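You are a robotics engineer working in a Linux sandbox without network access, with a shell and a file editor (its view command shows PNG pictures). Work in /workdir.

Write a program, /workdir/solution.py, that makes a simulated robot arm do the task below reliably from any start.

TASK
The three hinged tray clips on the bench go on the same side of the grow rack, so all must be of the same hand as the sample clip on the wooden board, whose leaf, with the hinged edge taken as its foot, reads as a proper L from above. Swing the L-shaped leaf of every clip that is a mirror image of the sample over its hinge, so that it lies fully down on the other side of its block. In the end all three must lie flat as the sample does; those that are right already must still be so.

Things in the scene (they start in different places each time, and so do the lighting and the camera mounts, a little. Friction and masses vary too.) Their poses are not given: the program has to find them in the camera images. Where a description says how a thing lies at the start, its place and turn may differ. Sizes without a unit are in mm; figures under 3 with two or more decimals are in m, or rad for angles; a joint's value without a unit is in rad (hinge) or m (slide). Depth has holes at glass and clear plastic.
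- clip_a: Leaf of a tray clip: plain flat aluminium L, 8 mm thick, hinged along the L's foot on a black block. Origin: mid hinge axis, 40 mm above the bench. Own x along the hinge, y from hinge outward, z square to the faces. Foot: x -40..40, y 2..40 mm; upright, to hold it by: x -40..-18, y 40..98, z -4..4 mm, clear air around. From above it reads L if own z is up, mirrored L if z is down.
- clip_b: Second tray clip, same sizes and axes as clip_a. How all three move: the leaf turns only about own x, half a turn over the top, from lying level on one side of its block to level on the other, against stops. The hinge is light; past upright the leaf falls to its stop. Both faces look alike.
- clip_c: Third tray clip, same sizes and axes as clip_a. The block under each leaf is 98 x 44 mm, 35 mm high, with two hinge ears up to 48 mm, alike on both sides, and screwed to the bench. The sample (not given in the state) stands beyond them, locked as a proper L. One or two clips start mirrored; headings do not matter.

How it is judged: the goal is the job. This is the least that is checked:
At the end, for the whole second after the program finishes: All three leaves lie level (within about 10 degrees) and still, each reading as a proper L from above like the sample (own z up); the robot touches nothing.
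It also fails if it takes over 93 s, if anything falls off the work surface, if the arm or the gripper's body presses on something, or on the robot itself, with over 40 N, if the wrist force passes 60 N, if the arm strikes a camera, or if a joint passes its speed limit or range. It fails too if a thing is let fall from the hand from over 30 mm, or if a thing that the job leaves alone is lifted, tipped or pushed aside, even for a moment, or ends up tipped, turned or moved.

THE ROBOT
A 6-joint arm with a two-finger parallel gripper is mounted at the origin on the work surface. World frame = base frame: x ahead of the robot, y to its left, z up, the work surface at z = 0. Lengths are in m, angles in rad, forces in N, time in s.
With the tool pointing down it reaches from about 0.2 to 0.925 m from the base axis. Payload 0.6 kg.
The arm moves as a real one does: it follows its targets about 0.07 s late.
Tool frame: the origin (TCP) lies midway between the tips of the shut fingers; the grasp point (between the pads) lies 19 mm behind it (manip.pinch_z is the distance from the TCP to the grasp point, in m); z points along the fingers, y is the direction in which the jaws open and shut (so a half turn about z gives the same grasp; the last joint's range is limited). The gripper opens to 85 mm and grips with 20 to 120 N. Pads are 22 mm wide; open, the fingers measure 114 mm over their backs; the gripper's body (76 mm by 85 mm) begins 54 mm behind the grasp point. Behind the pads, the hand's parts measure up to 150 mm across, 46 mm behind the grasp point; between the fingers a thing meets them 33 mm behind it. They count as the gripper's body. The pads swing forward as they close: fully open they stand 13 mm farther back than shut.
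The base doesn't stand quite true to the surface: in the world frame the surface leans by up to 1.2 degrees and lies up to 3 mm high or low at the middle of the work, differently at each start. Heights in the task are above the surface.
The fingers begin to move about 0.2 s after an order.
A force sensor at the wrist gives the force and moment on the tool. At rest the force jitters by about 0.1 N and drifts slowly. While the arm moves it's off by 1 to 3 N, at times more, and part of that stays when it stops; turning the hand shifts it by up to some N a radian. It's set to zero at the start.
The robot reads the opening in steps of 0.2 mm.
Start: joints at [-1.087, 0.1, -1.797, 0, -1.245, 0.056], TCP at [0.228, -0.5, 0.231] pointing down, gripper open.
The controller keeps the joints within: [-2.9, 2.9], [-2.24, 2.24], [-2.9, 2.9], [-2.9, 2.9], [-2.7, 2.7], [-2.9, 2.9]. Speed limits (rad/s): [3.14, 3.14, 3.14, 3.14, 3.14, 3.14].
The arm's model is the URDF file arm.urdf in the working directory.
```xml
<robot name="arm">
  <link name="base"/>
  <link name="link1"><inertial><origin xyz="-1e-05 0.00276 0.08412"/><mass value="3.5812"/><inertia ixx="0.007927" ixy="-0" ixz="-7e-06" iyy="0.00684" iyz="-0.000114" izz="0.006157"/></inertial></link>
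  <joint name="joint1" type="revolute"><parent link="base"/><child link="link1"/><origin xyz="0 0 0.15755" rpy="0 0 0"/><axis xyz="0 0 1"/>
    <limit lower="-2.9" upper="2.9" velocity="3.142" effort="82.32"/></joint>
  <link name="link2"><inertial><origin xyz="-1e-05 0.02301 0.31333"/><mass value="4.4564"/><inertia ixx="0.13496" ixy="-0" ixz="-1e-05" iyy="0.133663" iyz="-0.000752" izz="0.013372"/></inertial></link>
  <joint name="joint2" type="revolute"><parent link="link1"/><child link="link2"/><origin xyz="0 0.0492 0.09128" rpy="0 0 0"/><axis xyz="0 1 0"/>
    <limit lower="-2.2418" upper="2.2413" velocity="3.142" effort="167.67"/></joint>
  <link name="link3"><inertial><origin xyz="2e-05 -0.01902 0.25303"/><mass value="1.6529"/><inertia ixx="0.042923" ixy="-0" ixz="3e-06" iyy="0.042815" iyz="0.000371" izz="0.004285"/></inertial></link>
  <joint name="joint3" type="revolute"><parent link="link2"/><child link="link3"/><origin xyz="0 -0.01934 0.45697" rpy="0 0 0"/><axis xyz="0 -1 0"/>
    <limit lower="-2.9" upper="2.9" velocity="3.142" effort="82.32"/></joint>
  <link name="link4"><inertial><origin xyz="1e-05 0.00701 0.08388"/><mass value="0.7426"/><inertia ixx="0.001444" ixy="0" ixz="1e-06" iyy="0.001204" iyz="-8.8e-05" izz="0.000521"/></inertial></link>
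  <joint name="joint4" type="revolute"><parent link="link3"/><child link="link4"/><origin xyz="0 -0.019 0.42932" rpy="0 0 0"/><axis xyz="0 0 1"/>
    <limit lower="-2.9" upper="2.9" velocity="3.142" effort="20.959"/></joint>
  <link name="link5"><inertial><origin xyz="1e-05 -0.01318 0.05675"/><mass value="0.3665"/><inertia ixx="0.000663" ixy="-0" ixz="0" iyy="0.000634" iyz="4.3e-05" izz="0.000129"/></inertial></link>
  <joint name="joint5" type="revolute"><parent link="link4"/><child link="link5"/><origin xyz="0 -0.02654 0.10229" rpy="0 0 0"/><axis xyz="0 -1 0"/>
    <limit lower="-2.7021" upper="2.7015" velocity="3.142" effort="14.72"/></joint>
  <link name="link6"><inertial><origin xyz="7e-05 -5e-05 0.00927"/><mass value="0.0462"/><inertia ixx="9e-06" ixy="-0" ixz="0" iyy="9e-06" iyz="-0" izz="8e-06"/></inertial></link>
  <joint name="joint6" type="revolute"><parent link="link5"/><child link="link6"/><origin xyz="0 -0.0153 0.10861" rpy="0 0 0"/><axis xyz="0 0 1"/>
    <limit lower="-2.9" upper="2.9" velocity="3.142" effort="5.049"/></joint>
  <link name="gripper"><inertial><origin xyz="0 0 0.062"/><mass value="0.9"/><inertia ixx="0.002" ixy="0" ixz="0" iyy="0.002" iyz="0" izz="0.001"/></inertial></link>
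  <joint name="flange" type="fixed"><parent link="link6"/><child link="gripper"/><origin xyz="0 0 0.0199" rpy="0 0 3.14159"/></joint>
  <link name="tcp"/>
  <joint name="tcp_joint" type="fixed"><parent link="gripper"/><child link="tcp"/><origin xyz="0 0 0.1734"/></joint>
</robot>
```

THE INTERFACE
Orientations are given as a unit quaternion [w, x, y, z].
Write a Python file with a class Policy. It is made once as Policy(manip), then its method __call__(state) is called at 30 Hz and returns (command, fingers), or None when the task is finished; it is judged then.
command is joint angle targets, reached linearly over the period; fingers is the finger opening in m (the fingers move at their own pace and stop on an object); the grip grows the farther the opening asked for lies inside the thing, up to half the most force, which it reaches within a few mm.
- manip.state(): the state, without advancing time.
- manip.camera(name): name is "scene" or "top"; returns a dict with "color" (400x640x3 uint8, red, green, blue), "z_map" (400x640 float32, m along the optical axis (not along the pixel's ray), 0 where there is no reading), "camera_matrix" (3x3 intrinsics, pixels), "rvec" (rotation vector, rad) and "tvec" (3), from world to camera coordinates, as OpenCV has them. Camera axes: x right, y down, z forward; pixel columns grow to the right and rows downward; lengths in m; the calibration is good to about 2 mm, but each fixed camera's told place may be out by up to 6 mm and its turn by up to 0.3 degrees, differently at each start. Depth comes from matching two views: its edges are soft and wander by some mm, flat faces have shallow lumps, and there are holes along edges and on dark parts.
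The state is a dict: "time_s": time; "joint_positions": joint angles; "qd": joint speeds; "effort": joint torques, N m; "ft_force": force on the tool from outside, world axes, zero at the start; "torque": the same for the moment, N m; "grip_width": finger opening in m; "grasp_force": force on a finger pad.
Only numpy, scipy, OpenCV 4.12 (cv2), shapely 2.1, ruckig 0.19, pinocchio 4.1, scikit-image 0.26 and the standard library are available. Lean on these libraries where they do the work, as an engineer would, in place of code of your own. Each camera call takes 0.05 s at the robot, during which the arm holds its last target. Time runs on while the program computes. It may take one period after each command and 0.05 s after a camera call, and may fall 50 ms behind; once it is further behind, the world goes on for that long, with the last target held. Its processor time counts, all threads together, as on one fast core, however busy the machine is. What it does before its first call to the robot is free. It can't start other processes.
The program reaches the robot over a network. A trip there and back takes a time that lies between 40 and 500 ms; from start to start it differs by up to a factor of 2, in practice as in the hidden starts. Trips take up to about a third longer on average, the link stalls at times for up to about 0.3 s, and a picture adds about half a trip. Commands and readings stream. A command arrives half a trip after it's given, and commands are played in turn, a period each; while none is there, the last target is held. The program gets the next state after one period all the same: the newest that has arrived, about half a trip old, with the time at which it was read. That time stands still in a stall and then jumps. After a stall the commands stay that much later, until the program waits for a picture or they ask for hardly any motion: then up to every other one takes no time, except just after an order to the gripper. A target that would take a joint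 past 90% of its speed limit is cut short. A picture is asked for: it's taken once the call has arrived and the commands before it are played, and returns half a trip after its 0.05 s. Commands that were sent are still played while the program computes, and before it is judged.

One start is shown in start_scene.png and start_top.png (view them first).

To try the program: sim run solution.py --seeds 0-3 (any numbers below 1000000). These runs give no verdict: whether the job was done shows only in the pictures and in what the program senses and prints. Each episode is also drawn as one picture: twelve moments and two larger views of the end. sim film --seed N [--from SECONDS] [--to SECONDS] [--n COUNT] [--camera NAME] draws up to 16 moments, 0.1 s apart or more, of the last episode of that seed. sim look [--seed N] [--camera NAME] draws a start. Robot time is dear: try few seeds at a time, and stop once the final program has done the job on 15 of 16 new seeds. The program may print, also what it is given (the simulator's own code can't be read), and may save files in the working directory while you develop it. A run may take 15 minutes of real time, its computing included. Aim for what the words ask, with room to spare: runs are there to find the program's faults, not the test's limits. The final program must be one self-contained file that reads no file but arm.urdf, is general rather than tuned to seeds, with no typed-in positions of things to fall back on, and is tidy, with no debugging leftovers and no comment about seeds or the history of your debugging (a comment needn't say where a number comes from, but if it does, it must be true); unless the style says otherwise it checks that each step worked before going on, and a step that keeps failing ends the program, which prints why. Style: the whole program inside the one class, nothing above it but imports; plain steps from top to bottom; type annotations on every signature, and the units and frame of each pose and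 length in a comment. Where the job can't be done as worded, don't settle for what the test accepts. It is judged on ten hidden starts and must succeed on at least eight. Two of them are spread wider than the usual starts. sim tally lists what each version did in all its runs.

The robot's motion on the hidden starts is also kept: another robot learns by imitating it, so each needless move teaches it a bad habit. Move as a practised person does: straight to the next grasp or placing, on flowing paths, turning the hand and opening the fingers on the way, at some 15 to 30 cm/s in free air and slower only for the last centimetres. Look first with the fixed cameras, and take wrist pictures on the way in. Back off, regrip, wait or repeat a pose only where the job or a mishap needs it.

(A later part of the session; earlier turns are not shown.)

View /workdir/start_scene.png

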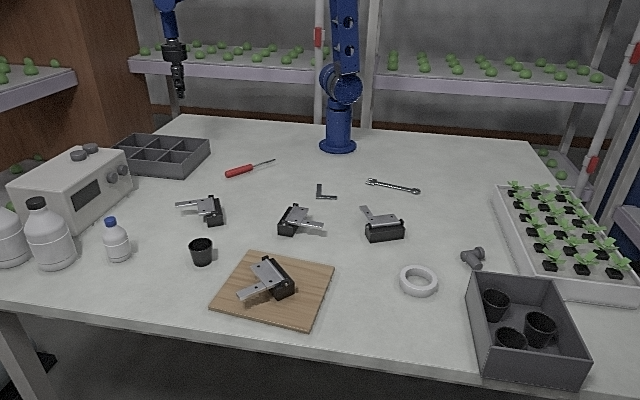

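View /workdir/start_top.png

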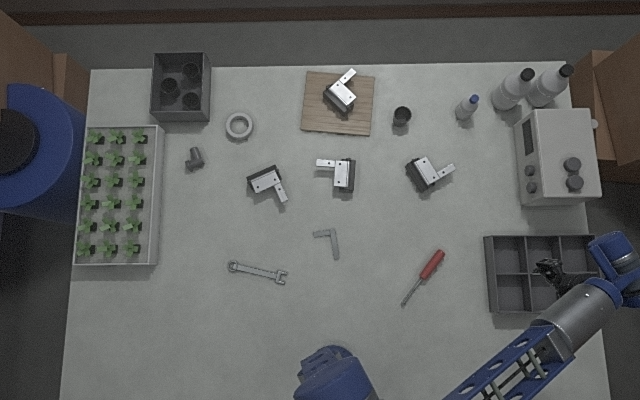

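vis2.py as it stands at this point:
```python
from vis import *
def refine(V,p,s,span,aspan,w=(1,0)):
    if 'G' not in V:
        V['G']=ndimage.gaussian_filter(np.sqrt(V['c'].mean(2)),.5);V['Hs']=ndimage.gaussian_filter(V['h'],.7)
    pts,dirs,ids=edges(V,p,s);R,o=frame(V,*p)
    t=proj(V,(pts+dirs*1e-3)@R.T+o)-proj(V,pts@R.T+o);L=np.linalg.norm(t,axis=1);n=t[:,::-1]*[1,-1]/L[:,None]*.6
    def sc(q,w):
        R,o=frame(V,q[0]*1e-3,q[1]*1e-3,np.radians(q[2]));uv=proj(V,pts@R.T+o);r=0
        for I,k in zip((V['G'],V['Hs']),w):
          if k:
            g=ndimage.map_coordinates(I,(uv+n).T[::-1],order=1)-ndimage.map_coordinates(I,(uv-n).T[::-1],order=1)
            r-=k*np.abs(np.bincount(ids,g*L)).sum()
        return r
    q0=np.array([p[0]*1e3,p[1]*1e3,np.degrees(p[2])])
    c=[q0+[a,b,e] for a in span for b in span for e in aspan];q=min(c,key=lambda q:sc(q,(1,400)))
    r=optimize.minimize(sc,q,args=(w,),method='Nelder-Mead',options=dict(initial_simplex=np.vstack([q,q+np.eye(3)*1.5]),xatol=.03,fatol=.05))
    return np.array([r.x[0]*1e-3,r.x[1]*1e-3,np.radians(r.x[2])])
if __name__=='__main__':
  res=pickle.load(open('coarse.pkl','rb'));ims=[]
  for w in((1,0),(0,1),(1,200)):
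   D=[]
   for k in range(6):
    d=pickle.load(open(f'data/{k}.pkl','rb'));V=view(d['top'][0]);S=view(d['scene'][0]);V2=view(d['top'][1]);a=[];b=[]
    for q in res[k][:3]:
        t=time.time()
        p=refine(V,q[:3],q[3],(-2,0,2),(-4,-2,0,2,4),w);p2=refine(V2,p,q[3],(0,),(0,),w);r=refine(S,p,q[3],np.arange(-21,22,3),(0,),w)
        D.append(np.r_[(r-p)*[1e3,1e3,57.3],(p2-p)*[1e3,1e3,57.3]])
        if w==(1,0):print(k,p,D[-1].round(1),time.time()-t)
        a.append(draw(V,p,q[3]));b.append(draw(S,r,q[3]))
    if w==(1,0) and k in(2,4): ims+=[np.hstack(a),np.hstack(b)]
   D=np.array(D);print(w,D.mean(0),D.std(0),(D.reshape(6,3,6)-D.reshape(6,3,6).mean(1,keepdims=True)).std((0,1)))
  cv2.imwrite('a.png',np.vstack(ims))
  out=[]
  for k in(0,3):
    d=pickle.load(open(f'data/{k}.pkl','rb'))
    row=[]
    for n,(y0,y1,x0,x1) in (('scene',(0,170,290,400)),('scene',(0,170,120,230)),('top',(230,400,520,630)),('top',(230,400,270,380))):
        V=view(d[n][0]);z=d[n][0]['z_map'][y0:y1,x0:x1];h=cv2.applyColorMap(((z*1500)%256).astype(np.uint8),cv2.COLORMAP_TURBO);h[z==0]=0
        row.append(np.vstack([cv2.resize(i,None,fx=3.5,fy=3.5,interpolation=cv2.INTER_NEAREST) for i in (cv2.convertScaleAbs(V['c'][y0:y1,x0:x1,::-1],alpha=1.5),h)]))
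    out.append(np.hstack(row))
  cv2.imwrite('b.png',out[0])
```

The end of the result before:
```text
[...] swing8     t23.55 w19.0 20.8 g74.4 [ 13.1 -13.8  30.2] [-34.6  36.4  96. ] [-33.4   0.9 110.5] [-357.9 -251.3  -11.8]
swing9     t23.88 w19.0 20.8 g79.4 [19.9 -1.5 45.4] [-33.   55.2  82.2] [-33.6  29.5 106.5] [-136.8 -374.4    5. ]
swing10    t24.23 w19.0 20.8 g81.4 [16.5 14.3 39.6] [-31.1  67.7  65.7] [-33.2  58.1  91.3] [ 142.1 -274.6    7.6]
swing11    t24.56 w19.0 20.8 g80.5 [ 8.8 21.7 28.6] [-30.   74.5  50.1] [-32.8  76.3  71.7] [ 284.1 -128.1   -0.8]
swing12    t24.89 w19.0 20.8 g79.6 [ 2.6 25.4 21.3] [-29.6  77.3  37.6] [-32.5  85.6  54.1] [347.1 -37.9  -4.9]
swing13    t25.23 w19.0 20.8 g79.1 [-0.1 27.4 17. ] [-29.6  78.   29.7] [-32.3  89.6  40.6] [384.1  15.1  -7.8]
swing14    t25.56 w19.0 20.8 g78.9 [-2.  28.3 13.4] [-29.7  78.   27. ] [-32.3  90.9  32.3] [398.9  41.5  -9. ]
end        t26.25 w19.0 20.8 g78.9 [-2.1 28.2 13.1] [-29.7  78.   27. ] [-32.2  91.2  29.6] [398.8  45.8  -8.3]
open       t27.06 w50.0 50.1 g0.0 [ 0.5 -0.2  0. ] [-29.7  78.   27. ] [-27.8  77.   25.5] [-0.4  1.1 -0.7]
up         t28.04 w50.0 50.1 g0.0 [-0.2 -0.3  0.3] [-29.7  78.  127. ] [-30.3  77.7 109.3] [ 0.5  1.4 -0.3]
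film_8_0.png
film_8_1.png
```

```bash
cd /workdir; sim film --seed 1 --from 19 --to 28 --n 12
```

View /workdir/pics/film_8_1.png

```text
picture: /workdir/pics/part_0_1.png
```

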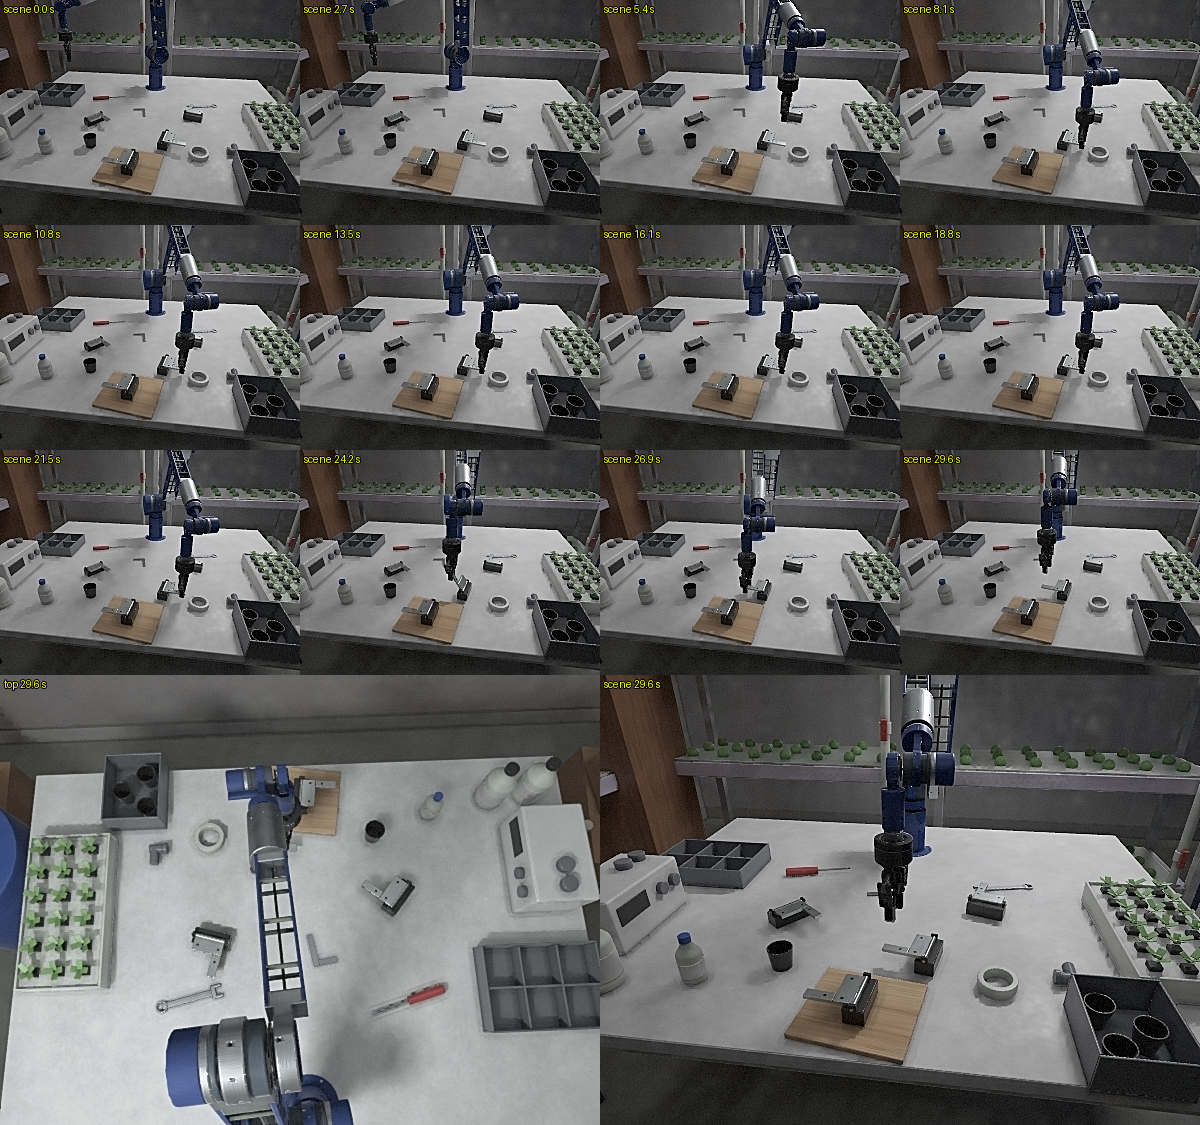

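```bash
cd /workdir; cat > solution.py <<'E'
from collections.abc import Generator, Iterator
from dataclasses import dataclass
from itertools import permutations, product
from typing import Any

import cv2
import numpy as np
import pinocchio as pin
import ruckig
from scipy import ndimage, optimize
from scipy.interpolate import BPoly


class Policy:
    """Swings every mirrored tray clip over its hinge.

    The hand points down and pinches the leaf's upright lightly by its two edges, jaws along the
    hinge. It then follows a half circle while the leaf pivots between the pads, and lets go with
    the leaf down on the other side.

    Lengths are in m, angles in rad, forces in N and times in s. Frames:
      world: the robot's base frame.
      block: origin on the bench under the middle of the hinge, x the leaf's own x, z square to
             the bench. A proper leaf lies towards +y (side +1), a mirrored one towards -y (side -1).
      tool:  origin at the TCP, z along the fingers, y along the jaws' travel.
    """

    PERIOD = 1 / 30  # s
    ROUNDS = 3  # tries at the job before giving up

    # The clip, in m, block frame.
    HINGE_HEIGHT = 0.040
    UPRIGHT_X = -0.029
    UPRIGHT_WIDTH = 0.022
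    MATCH_CELL = 0.004  # m, cell of the height map in which clips are sought
    MATCH_LIMIT = 0.011  # m, largest rms height misfit of a clip

    # The grasp, in m.
    GRIP_RADIUS = 0.074  # from the hinge axis to the pads' middle
    GRIP_DEPTH = 0.013  # from the leaf's mid plane down to the TCP
    OVERTRAVEL = 0.002  # below level at the end of the swing, to seat the leaf on its stop
    OPEN = 0.050  # finger opening around the upright
    PINCH = 0.0214  # finger opening asked for: holds the leaf, yet lets it pivot

    # Motion.
    TRAVEL_SPEED = 0.28  # m/s
    SWING_SPEED = 0.15  # m/s
    CLEARANCE = 0.020  # m, kept around the hand in free air
    BUMP_FORCE = 15.0  # N, on the wrist in free air
    JAM_FORCE = 35.0  # N, on the wrist while holding a leaf

    Order = tuple[np.ndarray, float]  # joint targets (rad), finger opening (m)
    Step = Generator[Order, None, None]

    class Mishap(Exception):
        """A step did not work; the message says why."""

    @dataclass
    class View:
        """One picture from a fixed camera."""

        projection: np.ndarray  # 3x4, world (m) to homogeneous pixels
        eye: np.ndarray  # camera position, m, world
        bench: np.ndarray  # (a, b, c) of the bench plane z = a x + b y + c, m, world
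        points: np.ndarray  # Nx3 depth readings, m, world
        height: np.ndarray  # per pixel, m above the bench, holes filled
        shade: np.ndarray  # per pixel, square root of the brightness

    @dataclass
    class Clip:
        """One clip on the bench."""

        frame: pin.SE3  # block frame in the world, m
        seen: dict[str, pin.SE3]  # the same as each camera alone places it
        side: int  # +1 proper, -1 mirrored, 0 not lying level

    def __init__(self, manip: Any) -> None:
        self.manip = manip
        self.model = pin.buildModelFromUrdf("arm.urdf")
        self.data = self.model.createData()
        self.tcp = self.model.getFrameId("tcp")
        self.templates = [
            (heading, side, *self.template(heading, side))
            for heading, side in product(np.radians(np.arange(0, 360, 10)), (1, -1))
        ]
        self.state = manip.state()
        self.joints = np.array(self.state["joint_positions"], float)  # last target, rad
        self.opening = float(self.state["grip_width"])  # last finger order, m
        self.obstacles = np.empty((0, 3))  # m, world
        self.orders = self.job()

    def __call__(self, state: dict[str, Any]) -> Order | None:
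        self.state = state
        return next(self.orders, None)

    # ------------------------------------------------------------------ the job

    def job(self) -> Step:
        """Find the clips, turn the mirrored ones, and look whether all lie as they should."""
        try:
            clips = self.survey()
        except self.Mishap as why:
            print(f"Giving up: {why}.")
            return
        for _ in range(self.ROUNDS):
            try:
                for clip in self.shortest_order([c for c in clips if c.side < 0]):
                    yield from self.reach(clip)
                    yield from self.pinch(clip)
                    yield from self.swing(clip)
                    yield from self.release()
            except self.Mishap as why:
                print(f"Mishap: {why}.")
                yield from self.wait(0.6, self.OPEN)
            yield from self.withdraw()
            self.inspect(clips)
            if all(clip.side > 0 for clip in clips):
                print("Done: all three leaves lie as a proper L.")
                return
        wrong = [c.frame.translation[:2].round(3).tolist() for c in clips if c.side <= 0]
        print(f"Giving up after {self.ROUNDS} tries: no proper L on the blocks at {wrong} (m, world).")

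    def shortest_order(self, clips: list[Clip]) -> tuple[Clip, ...]:
        """The order of the clips that gives the hand the shortest way."""
        start = self.tool_pose(self.joints).translation

        def length(order: tuple[Policy.Clip, ...]) -> float:
            leave = [start] + [self.on_arc(clip, np.pi) for clip in order]
            return sum(np.linalg.norm(self.on_arc(c, 0.0) - p) for c, p in zip(order, leave))

        return min(permutations(clips), key=length)

    def reach(self, clip: Clip) -> Step:
        """Go in one curve to straddle the upright, turning the hand and setting the fingers."""
        start = self.tool_pose(self.joints)
        goal = pin.SE3(self.grasp_rotation(clip), self.on_arc(clip, 0.0))
        for rise in np.arange(0.08, 0.32, 0.02):
            poses = self.curve(start, goal, rise)
            if self.is_clear(poses[::2]):
                break
        else:
            raise self.Mishap("no clear way to the clip")
        rest = self.state["ft_force"].copy()  # N, world
        for pose in poses:
            if np.linalg.norm(self.state["ft_force"] - rest) > self.BUMP_FORCE:
                raise self.Mishap("the hand met something on its way")
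            yield self.order(pose, self.OPEN)

    def pinch(self, clip: Clip) -> Step:
        """Close on the upright's edges, and centre the hand on it."""
        rotation = self.tool_pose(self.joints).rotation
        for _ in range(round(2.5 / self.PERIOD)):
            if self.state["grip_width"] < self.UPRIGHT_WIDTH + 0.008:
                self.follow_leaf(clip)
            if self.holds_leaf():
                return
            yield self.order(pin.SE3(rotation, self.on_arc(clip, 0.0)), self.PINCH)
        raise self.Mishap(f"no leaf between the pads (opening {self.state['grip_width']:.4f} m)")

    def swing(self, clip: Clip) -> Step:
        """Carry the leaf over the top and down onto its other stop; lay it back if it jams."""
        rotation = self.tool_pose(self.joints).rotation
        arc = np.pi * self.GRIP_RADIUS + self.OVERTRAVEL  # m
        angles = self.timing(arc, self.SWING_SPEED) / self.GRIP_RADIUS
        slack = 0  # periods in a row without a hold on the leaf
        for done, angle in enumerate(angles):
            slack = 0 if self.holds_leaf() else slack + 1
            if slack > 15:
                raise self.Mishap("the leaf slipped from the pads")
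            if np.linalg.norm(self.state["ft_force"]) > self.JAM_FORCE:
                for back in angles[done::-1]:
                    yield self.order(pin.SE3(rotation, self.on_arc(clip, back)), self.PINCH)
                raise self.Mishap("the leaf jammed")
            self.follow_leaf(clip)
            yield self.order(pin.SE3(rotation, self.on_arc(clip, angle)), self.PINCH)
        clip.side = 1

    def release(self) -> Step:
        """Open the fingers until they are off the leaf."""
        for _ in range(round(2.5 / self.PERIOD)):
            yield from self.wait(self.PERIOD, self.OPEN)
            if self.state["grip_width"] > self.UPRIGHT_WIDTH + 0.001:
                return
        raise self.Mishap("the fingers did not open")

    def withdraw(self) -> Step:
        """Lift the hand straight up, clear of the leaves."""
        start = self.tool_pose(self.joints)
        lift = 0.13 - start.translation[2]  # m
        if lift > 0.001:
            for up in self.timing(lift, self.TRAVEL_SPEED):
                yield self.order(pin.SE3(start.rotation, start.translation + [0, 0, up]), self.opening)

    def wait(self, seconds: float, opening: float) -> Step:
        """Hold the arm still while the fingers go to an opening (m)."""
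        self.opening = opening
        for _ in range(round(seconds / self.PERIOD)):
            yield self.joints.copy(), opening

    def holds_leaf(self) -> bool:
        """Whether the pads press on something as wide as the upright."""
        return abs(self.state["grip_width"] - self.UPRIGHT_WIDTH) < 0.003 and self.state["grasp_force"] > 4.0

    def follow_leaf(self, clip: Clip) -> None:
        """Shift the block frame along its hinge towards where the leaf has drawn the yielding arm."""
        hand = clip.frame.actInv(self.tool_pose(self.state["joint_positions"]).translation)  # m, block
        shift = np.clip(0.2 * (hand[0] - self.UPRIGHT_X), -0.0006, 0.0006)  # m
        clip.frame = clip.frame * pin.SE3(np.eye(3), np.array([shift, 0.0, 0.0]))

    # ------------------------------------------------------------------ paths

    def on_arc(self, clip: Clip, angle: float) -> np.ndarray:
        """TCP position (m, world) that holds the leaf at an angle: 0 is mirrored, pi proper."""
        y = -self.GRIP_RADIUS * np.cos(angle)
        z = self.HINGE_HEIGHT + self.GRIP_RADIUS * np.sin(angle) - self.GRIP_DEPTH
        return clip.frame.act(np.array([self.UPRIGHT_X, y, z]))

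    def grasp_rotation(self, clip: Clip) -> np.ndarray:
        """Tool rotation (world), jaws along the hinge: the nearer of the two that joint 6 allows."""
        here = self.tool_pose(self.joints)
        hinge, _, up = clip.frame.rotation.T
        ends = np.array([self.on_arc(clip, 0.0), self.on_arc(clip, np.pi)])
        base_turns = np.arctan2(ends[:, 1], ends[:, 0]) - np.arctan2(*here.translation[1::-1])

        def cost(rotation: np.ndarray) -> float:
            hand_turn = pin.log3(rotation @ here.rotation.T)[2]
            last_joint = self.joints[5] + base_turns - hand_turn
            return abs(hand_turn) + 10.0 * (np.abs(last_joint).max() > 2.6)

        return min((np.c_[np.cross(jaws, -up), jaws, -up] for jaws in (hinge, -hinge)), key=cost)

    def curve(self, start: pin.SE3, goal: pin.SE3, rise: float) -> list[pin.SE3]:
        """Tool poses (m, world), one a period, on an arch that ends straight down onto the goal.

        The arch's middle control points lie rise (m) above the goal.
        """
        top = goal.translation[2] + rise  # m, world
        control = np.array([[*start.translation, 0.0]] * 3 + [[*goal.translation, 1.0]] * 3)
        control[1:5, 2] = np.maximum(control[1:5, 2], top - np.array([0.3, 0.0, 0.0, 0.3]) * rise)
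        dense = BPoly(control[:, None], [0, 1])(np.linspace(0, 1, 600))  # x, y, z, share of the turn
        way = np.r_[0, np.linalg.norm(np.diff(dense[:, :3], axis=0), axis=1).cumsum()]
        along = self.timing(way[-1], self.TRAVEL_SPEED)
        samples = np.column_stack([np.interp(along, way, column) for column in dense.T])
        turn = pin.log3(goal.rotation @ start.rotation.T)
        return [pin.SE3(pin.exp3(turn * s[3]) @ start.rotation, s[:3].copy()) for s in samples]

    def timing(self, length: float, speed: float) -> np.ndarray:
        """Distance gone (m) after each period of a smooth move from rest to rest."""
        move, path = ruckig.InputParameter(1), ruckig.Trajectory(1)
        move.target_position = [length]
        move.max_velocity, move.max_acceleration, move.max_jerk = [speed], [0.5], [1.5]
        ruckig.Ruckig(1).calculate(move, path)
        times = np.linspace(0, path.duration, int(path.duration / self.PERIOD) + 2)[1:]
        return np.array([path.at_time(t)[0][0] for t in times])

    def is_clear(self, poses: list[pin.SE3]) -> bool:
        """Whether the hand passes over all obstacles, leaving aside the two ends of its way."""
        # Half sizes along tool x and y, and height above the TCP, of fingers, linkage and body.
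        parts = np.array([[0.012, 0.045, 0.0], [0.020, 0.075, 0.045], [0.040, 0.045, 0.070]])
        ends = np.array([poses[0].translation[:2], poses[-1].translation[:2]])
        for pose in poses:
            if np.linalg.norm(ends - pose.translation[:2], axis=1).min() < 0.025:
                continue
            high = self.obstacles[self.obstacles[:, 2] > pose.translation[2] - self.CLEARANCE]
            x, y, z = ((high - pose.translation) @ pose.rotation).T  # m, tool
            gaps = np.c_[abs(x), abs(y), z][:, None] - parts * [1, 1, -1]
            if (gaps.max(axis=2) < self.CLEARANCE).any():
                return False
        return True

    def tool_pose(self, joints: np.ndarray) -> pin.SE3:
        """Tool frame in the world (m) at the given joint angles (rad)."""
        pin.framesForwardKinematics(self.model, self.data, np.asarray(joints, float))
        return self.data.oMf[self.tcp].copy()

    def order(self, pose: pin.SE3, opening: float) -> Order:
        """The order for a tool pose (m, world) near the last one, and a finger opening (m)."""
        joints = self.joints
        for _ in range(4):
            now = self.tool_pose(joints)
            error = np.r_[pose.translation - now.translation, pin.log3(pose.rotation @ now.rotation.T)]
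            jacobian = pin.computeFrameJacobian(self.model, self.data, joints, self.tcp, pin.LOCAL_WORLD_ALIGNED)
            joints = joints + np.linalg.lstsq(jacobian, error, rcond=1e-3)[0]
        if (np.abs(joints) > self.model.upperPositionLimit - 0.02).any() or np.abs(joints - self.joints).max() > 0.09:
            raise self.Mishap("the path leaves the arm's reach")
        self.joints, self.opening = joints, opening
        return joints.copy(), opening

    # ------------------------------------------------------------------ seeing

    def survey(self) -> list[Clip]:
        """Place the three clips with both cameras, and note what stands in the hand's way."""
        for _ in range(self.ROUNDS):
            top, scene = self.look("top"), self.look("scene")
            matches = self.match_clips(top)
            if len(matches) == 3:
                break
        else:
            raise self.Mishap(f"only {len(matches)} of the three clips can be seen")

        # The cameras' errors are independent, so their mean is better than either. The bench is
        # known to lie within 3 mm of z = 0 mid-work, so most of any offset there is their error.
        bench = (top.bench + scene.bench) / 2
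        middle = np.mean([place[:2] for place, _ in matches], axis=0)  # m, world
        bench[2] -= 0.7 * (bench @ [*middle, 1.0])

        clips = []
        for place, side in matches:
            by_top = self.fit_edges(top, place, side, np.arange(-3, 4, 3), np.arange(-6, 7, 2))
            by_scene = self.fit_edges(scene, by_top, side, np.arange(-21, 22, 3), np.zeros(1))
            agree = np.linalg.norm((by_top - by_scene)[:2]) < 0.025 and abs(by_top[2] - by_scene[2]) < 0.07
            seen = {"top": self.block_frame(top.bench, by_top)}
            seen["scene"] = self.block_frame(scene.bench, by_scene if agree else by_top)
            clips.append(self.Clip(self.block_frame(bench, (by_top + by_scene) / 2 if agree else by_top), seen, side))
        self.obstacles = self.find_obstacles(top)
        return clips

    def inspect(self, clips: list[Clip]) -> None:
        """Look where each leaf lies. One that the arm hides from both cameras keeps its known side."""
        views = {name: self.look(name) for name in ("scene", "top")}
        for clip in clips:
            heights = {  # m above the bench, seen where the upright would lie on each side
                side: np.array([self.upright_height(view, clip.seen[name], side) for name, view in views.items()])
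                for side in (1, -1)
            }
            there = {side: (abs(h - self.HINGE_HEIGHT) < 0.012).any() for side, h in heights.items()}
            empty = {side: (h < 0.020).any() for side, h in heights.items()}
            if there[1] and not empty[1]:
                clip.side = 1
            elif there[-1] and not empty[-1]:
                clip.side = -1
            elif empty[1] and empty[-1]:
                clip.side = 0

    def upright_height(self, view: View, frame: pin.SE3, side: int) -> float:
        """Height (m above the bench) seen in the direction of a level upright on that side."""
        spots = np.array([[self.UPRIGHT_X, side * y, self.HINGE_HEIGHT] for y in np.linspace(0.06, 0.09, 7)])
        return float(np.median(self.sample(view.height, self.project(view, frame, spots))))

    def look(self, name: str) -> View:
        """Take a picture, and find the bench in it."""
        picture = self.manip.camera(name)
        rotation = cv2.Rodrigues(np.asarray(picture["rvec"], float))[0]  # world to camera
        shift, matrix, depth = np.ravel(picture["tvec"]), picture["camera_matrix"], picture["z_map"]
        row, column = np.indices(depth.shape)
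        rays = np.dstack([column, row, np.ones(depth.shape)]) @ np.linalg.inv(matrix).T
        world = (rays * depth[..., None] - shift) @ rotation
        points = world[depth > 0]

        low = points[(abs(points[:, 2]) < 0.035) & (points[:, 0] > 0.15) & (np.hypot(*points[:, :2].T) < 0.85)][::3]
        terms, flat = np.c_[low[:, :2], np.ones(len(low))], np.ones(len(low), bool)
        for tolerance in (0.012, 0.006, 0.004, 0.004, 0.004):
            bench = np.linalg.lstsq(terms[flat], low[flat, 2])[0]
            flat = abs(terms @ bench - low[:, 2]) < tolerance

        height = world[..., 2] - world[..., :2] @ bench[:2] - bench[2]
        nearest = ndimage.distance_transform_edt(depth <= 0, return_distances=False, return_indices=True)
        shade = ndimage.gaussian_filter(np.sqrt(picture["color"].mean(axis=2)), 0.5)
        return self.View(
            matrix @ np.c_[rotation, shift], -rotation.T @ shift, bench, points, height[tuple(nearest)], shade
        )

    def match_clips(self, view: View) -> list[tuple[np.ndarray, int]]:
        """Up to three clips as (x, y, heading; m, rad, world) and side, by their relief from above.

        The sample is raised by its board, and so does not match.
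        """
        x, y = np.mgrid[0.05:1.0:self.MATCH_CELL, -0.75:0.75:self.MATCH_CELL]
        cells = np.dstack([x, y, view.bench[0] * x + view.bench[1] * y + view.bench[2] + self.HINGE_HEIGHT])
        relief = self.sample(view.height, self.project(view, pin.SE3.Identity(), cells.reshape(-1, 3)))
        relief = relief.reshape(x.shape).clip(-0.01, 0.09).astype(np.float32)
        misfits = np.array([  # mean square height difference, m^2
            cv2.filter2D(relief**2, -1, weight) - 2 * cv2.filter2D(relief, -1, shape * weight) + (shape**2 * weight).sum()
            for _, _, shape, weight in self.templates
        ])
        best, matches = misfits.min(axis=0), []
        while len(matches) < 3 and best.min() < self.MATCH_LIMIT**2:
            i, j = np.unravel_index(best.argmin(), best.shape)
            heading, side, _, _ = self.templates[misfits[:, i, j].argmin()]
            matches.append((np.array([x[i, j], y[i, j], heading]), side))
            best[np.hypot(x - x[i, j], y - y[i, j]) < 0.09] = np.inf
        return matches

    def template(self, heading: float, side: int) -> tuple[np.ndarray, np.ndarray]:
        """A clip's height map (m, centred on the block) and the weight of each of its cells."""
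        u, v = np.mgrid[-30:31, -30:31] * self.MATCH_CELL  # m, along world x and y
        x, y = u * np.cos(heading) + v * np.sin(heading), v * np.cos(heading) - u * np.sin(heading)
        shape = np.zeros(u.shape, np.float32)
        for (x0, x1), (y0, y1), (_, z1) in self.boxes(side):
            shape[(x0 < x) & (x < x1) & (y0 < y) & (y < y1)] = z1
        weight = ndimage.binary_dilation(shape > 0, iterations=4).astype(np.float32)
        return ndimage.gaussian_filter(shape, 0.9), weight / weight.sum()

    def fit_edges(self, view: View, place: np.ndarray, side: int, shifts: np.ndarray, turns: np.ndarray) -> np.ndarray:
        """Refine (x, y, heading; m, rad, world) so that the clip's edges lie on the picture's.

        The search starts from the best of the given shifts (mm) and turns (degrees).
        """
        unit = np.array([0.001, 0.001, np.radians(1)])
        frame = self.block_frame(view.bench, place)
        spots, directions, edge = self.visible_edges(side, frame.actInv(view.eye))
        tangents = self.project(view, frame, spots + 0.001 * directions) - self.project(view, frame, spots)
        lengths = np.linalg.norm(tangents, axis=1)
        across = 0.6 * tangents[:, ::-1] * [1, -1] / lengths[:, None]  # pixels

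        def cost(change: np.ndarray, image: np.ndarray) -> float:
            pixels = self.project(view, self.block_frame(view.bench, place + change * unit), spots)
            contrast = self.sample(image, pixels + across) - self.sample(image, pixels - across)
            return -np.abs(np.bincount(edge, contrast * lengths)).sum()

        def rough_cost(change: np.ndarray) -> float:
            return cost(change, view.shade) + 400 * cost(change, relief)

        relief = ndimage.gaussian_filter(view.height.clip(0, 0.05), 0.7)
        first = min(np.array(list(product(shifts, shifts, turns)), float), key=rough_cost)
        options = {"initial_simplex": np.vstack([first, first + 1.5 * np.eye(3)]), "xatol": 0.03, "fatol": 0.05}
        return place + unit * optimize.minimize(cost, first, (view.shade,), "Nelder-Mead", options=options).x

    def visible_edges(self, side: int, eye: np.ndarray) -> tuple[np.ndarray, np.ndarray, np.ndarray]:
        """Spots on the clip's edges seen from eye (m, block), their directions and edge numbers."""
        boxes, rows = self.boxes(side), []
        for edge, (box, axis, i, j) in enumerate(product(boxes, range(3), (0, 1), (0, 1))):
            for t in np.arange(box[axis, 0] + 0.0015, box[axis, 1], 0.003):
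                spot = np.roll([t, box[(axis + 1) % 3, i], box[(axis + 2) % 3, j]], axis)
                rows.append([*spot, axis, edge])
        spots, (axes, edges) = np.array(rows)[:, :3], np.array(rows)[:, 3:].T.astype(int)
        # Where each line of sight crosses the faces of each box, shrunk by 0.1 mm.
        crossings = (boxes + [1e-4, -1e-4] - spots[:, None, :, None]) / (eye - spots)[:, None, :, None]
        enter, leave = crossings.min(axis=3).max(axis=2), crossings.max(axis=3).min(axis=2)
        visible = ~((leave > enter) & (leave > 0)).any(axis=1)
        return spots[visible], np.eye(3)[axes[visible]], edges[visible]

    def find_obstacles(self, view: View) -> np.ndarray:
        """Points (m, world) that stand above the bench and are not the arm."""
        points = view.points[view.points[:, 2] - view.points[:, :2] @ view.bench[:2] - view.bench[2] > 0.015]
        points = points[(points[:, 2] < 0.30) & (np.hypot(*points[:, :2].T) > 0.15)]
        hand = self.tool_pose(self.joints).translation  # m, world
        return points[(np.linalg.norm(points[:, :2] - hand[:2], axis=1) > 0.12) | (points[:, 2] < hand[2] - 0.10)]

    @staticmethod
    def boxes(side: int) -> np.ndarray:
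        """Block, foot, upright and two ears as (low, high) along x, y and z, m, block frame."""
        return 0.001 * np.array([
            [(-49, 49), (-22, 22), (0, 35)],
            [(-40, 40), sorted((-4 * side, 40 * side)), (36, 44)],
            [(-40, -18), sorted((40 * side, 98 * side)), (36, 44)],
            [(-49, -41), (-7, 7), (35, 48)],
            [(41, 49), (-7, 7), (35, 48)],
        ])

    @staticmethod
    def block_frame(bench: np.ndarray, place: np.ndarray) -> pin.SE3:
        """Block frame in the world (m) for a place (x, y, heading) on a bench plane."""
        x, y, heading = place
        lean = pin.exp3(np.array([bench[1], -bench[0], 0.0]))
        return pin.SE3(lean @ pin.rpy.rpyToMatrix(0, 0, heading), np.array([x, y, bench @ [x, y, 1.0]]))

    @staticmethod
    def project(view: View, frame: pin.SE3, points: np.ndarray) -> np.ndarray:
        """Pixels (column, row) of points given in m in a frame."""
        matrix = view.projection @ frame.homogeneous
        pixels = points @ matrix[:, :3].T + matrix[:, 3]
        return pixels[:, :2] / pixels[:, 2:]

    @staticmethod
    def sample(image: np.ndarray, pixels: np.ndarray) -> np.ndarray:
        """The image's values at pixels (column, row), interpolated."""
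        return ndimage.map_coordinates(image, pixels.T[::-1], order=1, mode="nearest")
E
sed -i 's/import Generator, Iterator/import Generator/' solution.py
cat > offline.py <<'E'
import pickle,glob,time,sys,numpy as np,pinocchio as pin
from solution import Policy
np.set_printoptions(precision=3,suppress=True,linewidth=170)
class M:
    def __init__(s,d):s.d=d
    def state(s):return s.d['state']
    def camera(s,n):return s.d[n][0]
for f in sorted(glob.glob(sys.argv[1])):
    P=Policy(M(pickle.load(open(f,'rb'))));t=time.process_time();clips=P.survey();print(f,'t',round(time.process_time()-t,2),len(P.obstacles))
    s=[c.side for c in clips];P.inspect(clips);assert s==[c.side for c in clips]
    for c in clips:
        o=P.obstacles;l=(o-c.frame.translation)@c.frame.rotation
        own=((abs(l[:,0])<.062)&(abs(l[:,1])<.053)&(l[:,2]<.06))|((abs(l[:,0]+.029)<.022)&(l[:,1]*c.side>0)&(abs(l[:,1])<.112)&(l[:,2]<.06))
        l=l[~own];parts=np.array([[0.045,0.012, 0.0], [0.075,0.020, 0.045], [0.045, 0.040, 0.070]]);g=[]
        for a in (0,np.pi):
            d=l-c.frame.actInv(P.on_arc(c,a));g.append((np.c_[abs(d[:,:2]),-d[:,2]][:,None]-parts*[1,1,-1]).max(2).min(0)*1e3)
        st=P.tool_pose(P.joints);goal=pin.SE3(P.grasp_rotation(c),P.on_arc(c,0));t=time.process_time()
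        r=next((r for r in np.arange(.08,.32,.02) if P.is_clear(P.curve(st,goal,r)[::2])),-1)
        dd=c.seen['top'].actInv(c.seen['scene'])
        print('  ',c.side,c.frame.translation,'clear',*[x.round() for x in g],'rise',round(r,2),round(time.process_time()-t,2),'diff',dd.translation*1e3,np.degrees(pin.log3(dd.rotation)[2]).round(1))
E
OMP_NUM_THREADS=1 python offline.py 'data/*.pkl'
```

```text
data/0.pkl t 0.77 29992
   1 [0.426 0.248 0.001] clear [64. 56. 79.] [ 4. 49. 74.] rise 0.08 0.02 diff [-6.249 -8.449 -6.842] 2.3
   1 [ 0.522 -0.261 -0.001] clear [107.  88.  91.] [75. 52. 72.] rise 0.08 0.01 diff [11.539 -6.911 -6.207] 0.4
   -1 [ 0.657  0.113 -0.003] clear [28. 44. 69.] [22. 32. 62.] rise 0.08 0.03 diff [-7.148  7.112 -6.241] -0.7
data/1.pkl t 0.74 31100
   -1 [ 0.395 -0.236 -0.002] clear [96. 66. 96.] [96. 73. 96.] rise 0.08 0.01 diff [10.293 -7.464  7.168] -0.9
   1 [ 0.635 -0.025  0.   ] clear [42. 50. 61.] [133. 123. 107.] rise 0.08 0.02 diff [-5.93   8.482  6.751] -1.6
   1 [0.415 0.384 0.006] clear [29. 12. 38.] [ 7. 47. 62.] rise 0.08 0.03 diff [ 4.771 -9.527  8.99 ] -0.5
data/2.pkl t 0.72 30155
   -1 [ 0.457 -0.282 -0.005] clear [ 1. 40. 64.] [54. 49. 74.] rise 0.08 0.01 diff [ -6.628 -10.026  -9.144] 0.2
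   -1 [0.476 0.392 0.005] clear [24.  6. 29.] [49. 39. 57.] rise 0.08 0.03 diff [  0.6   -11.584  -5.412] 0.7
   1 [0.624 0.042 0.   ] clear [58. 50. 63.] [-2. 43. 68.] rise 0.08 0.02 diff [ 6.192 -2.407 -7.594] 0.4
data/3.pkl t 0.73 30435
   -1 [0.596 0.104 0.002] clear [46. 49. 71.] [115.  96. 110.] rise 0.08 0.02 diff [ 4.555  0.946 -9.624] -0.8
   -1 [ 0.377  0.378 -0.002] clear [111.  83. 108.] [108.  78. 108.] rise 0.1 0.06 diff [ 4.76   2.326 -9.879] -0.6
   1 [ 0.59  -0.386  0.001] clear [103.  76.  87.] [17. 20.  9.] rise 0.08 0.01 diff [ -3.605   1.609 -10.327] -0.4
data/4.pkl t 0.75 30268
   1 [0.413 0.276 0.005] clear [138. 129. 111.] [80. 57. 82.] rise 0.08 0.03 diff [-0.117  3.58   0.56 ] -1.0
   -1 [ 0.608 -0.033 -0.   ] clear [102.  72.  98.] [81. 56. 81.] rise 0.08 0.02 diff [3.414 0.743 0.693] 0.7
   -1 [ 0.489 -0.359 -0.005] clear [ 8. 44. 48.] [98. 84. 91.] rise 0.08 0.01 diff [ 6.585 -1.359  1.401] 0.2
data/5.pkl t 0.75 29248
   1 [ 0.428 -0.388  0.004] clear [38. 23. 36.] [12. 17. 34.] rise 0.08 0.01 diff [-3.219 -5.111 -3.062] -2.3
   1 [0.557 0.069 0.001] clear [57. 40. 66.] [71. 50. 73.] rise 0.08 0.03 diff [-2.52   0.701 -2.092] 0.6
   -1 [0.482 0.384 0.001] clear [ 5.  7. 32.] [38. 34. 55.] rise 0.12 0.09 diff [-4.322 -0.232 -1.244] 0.1
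```

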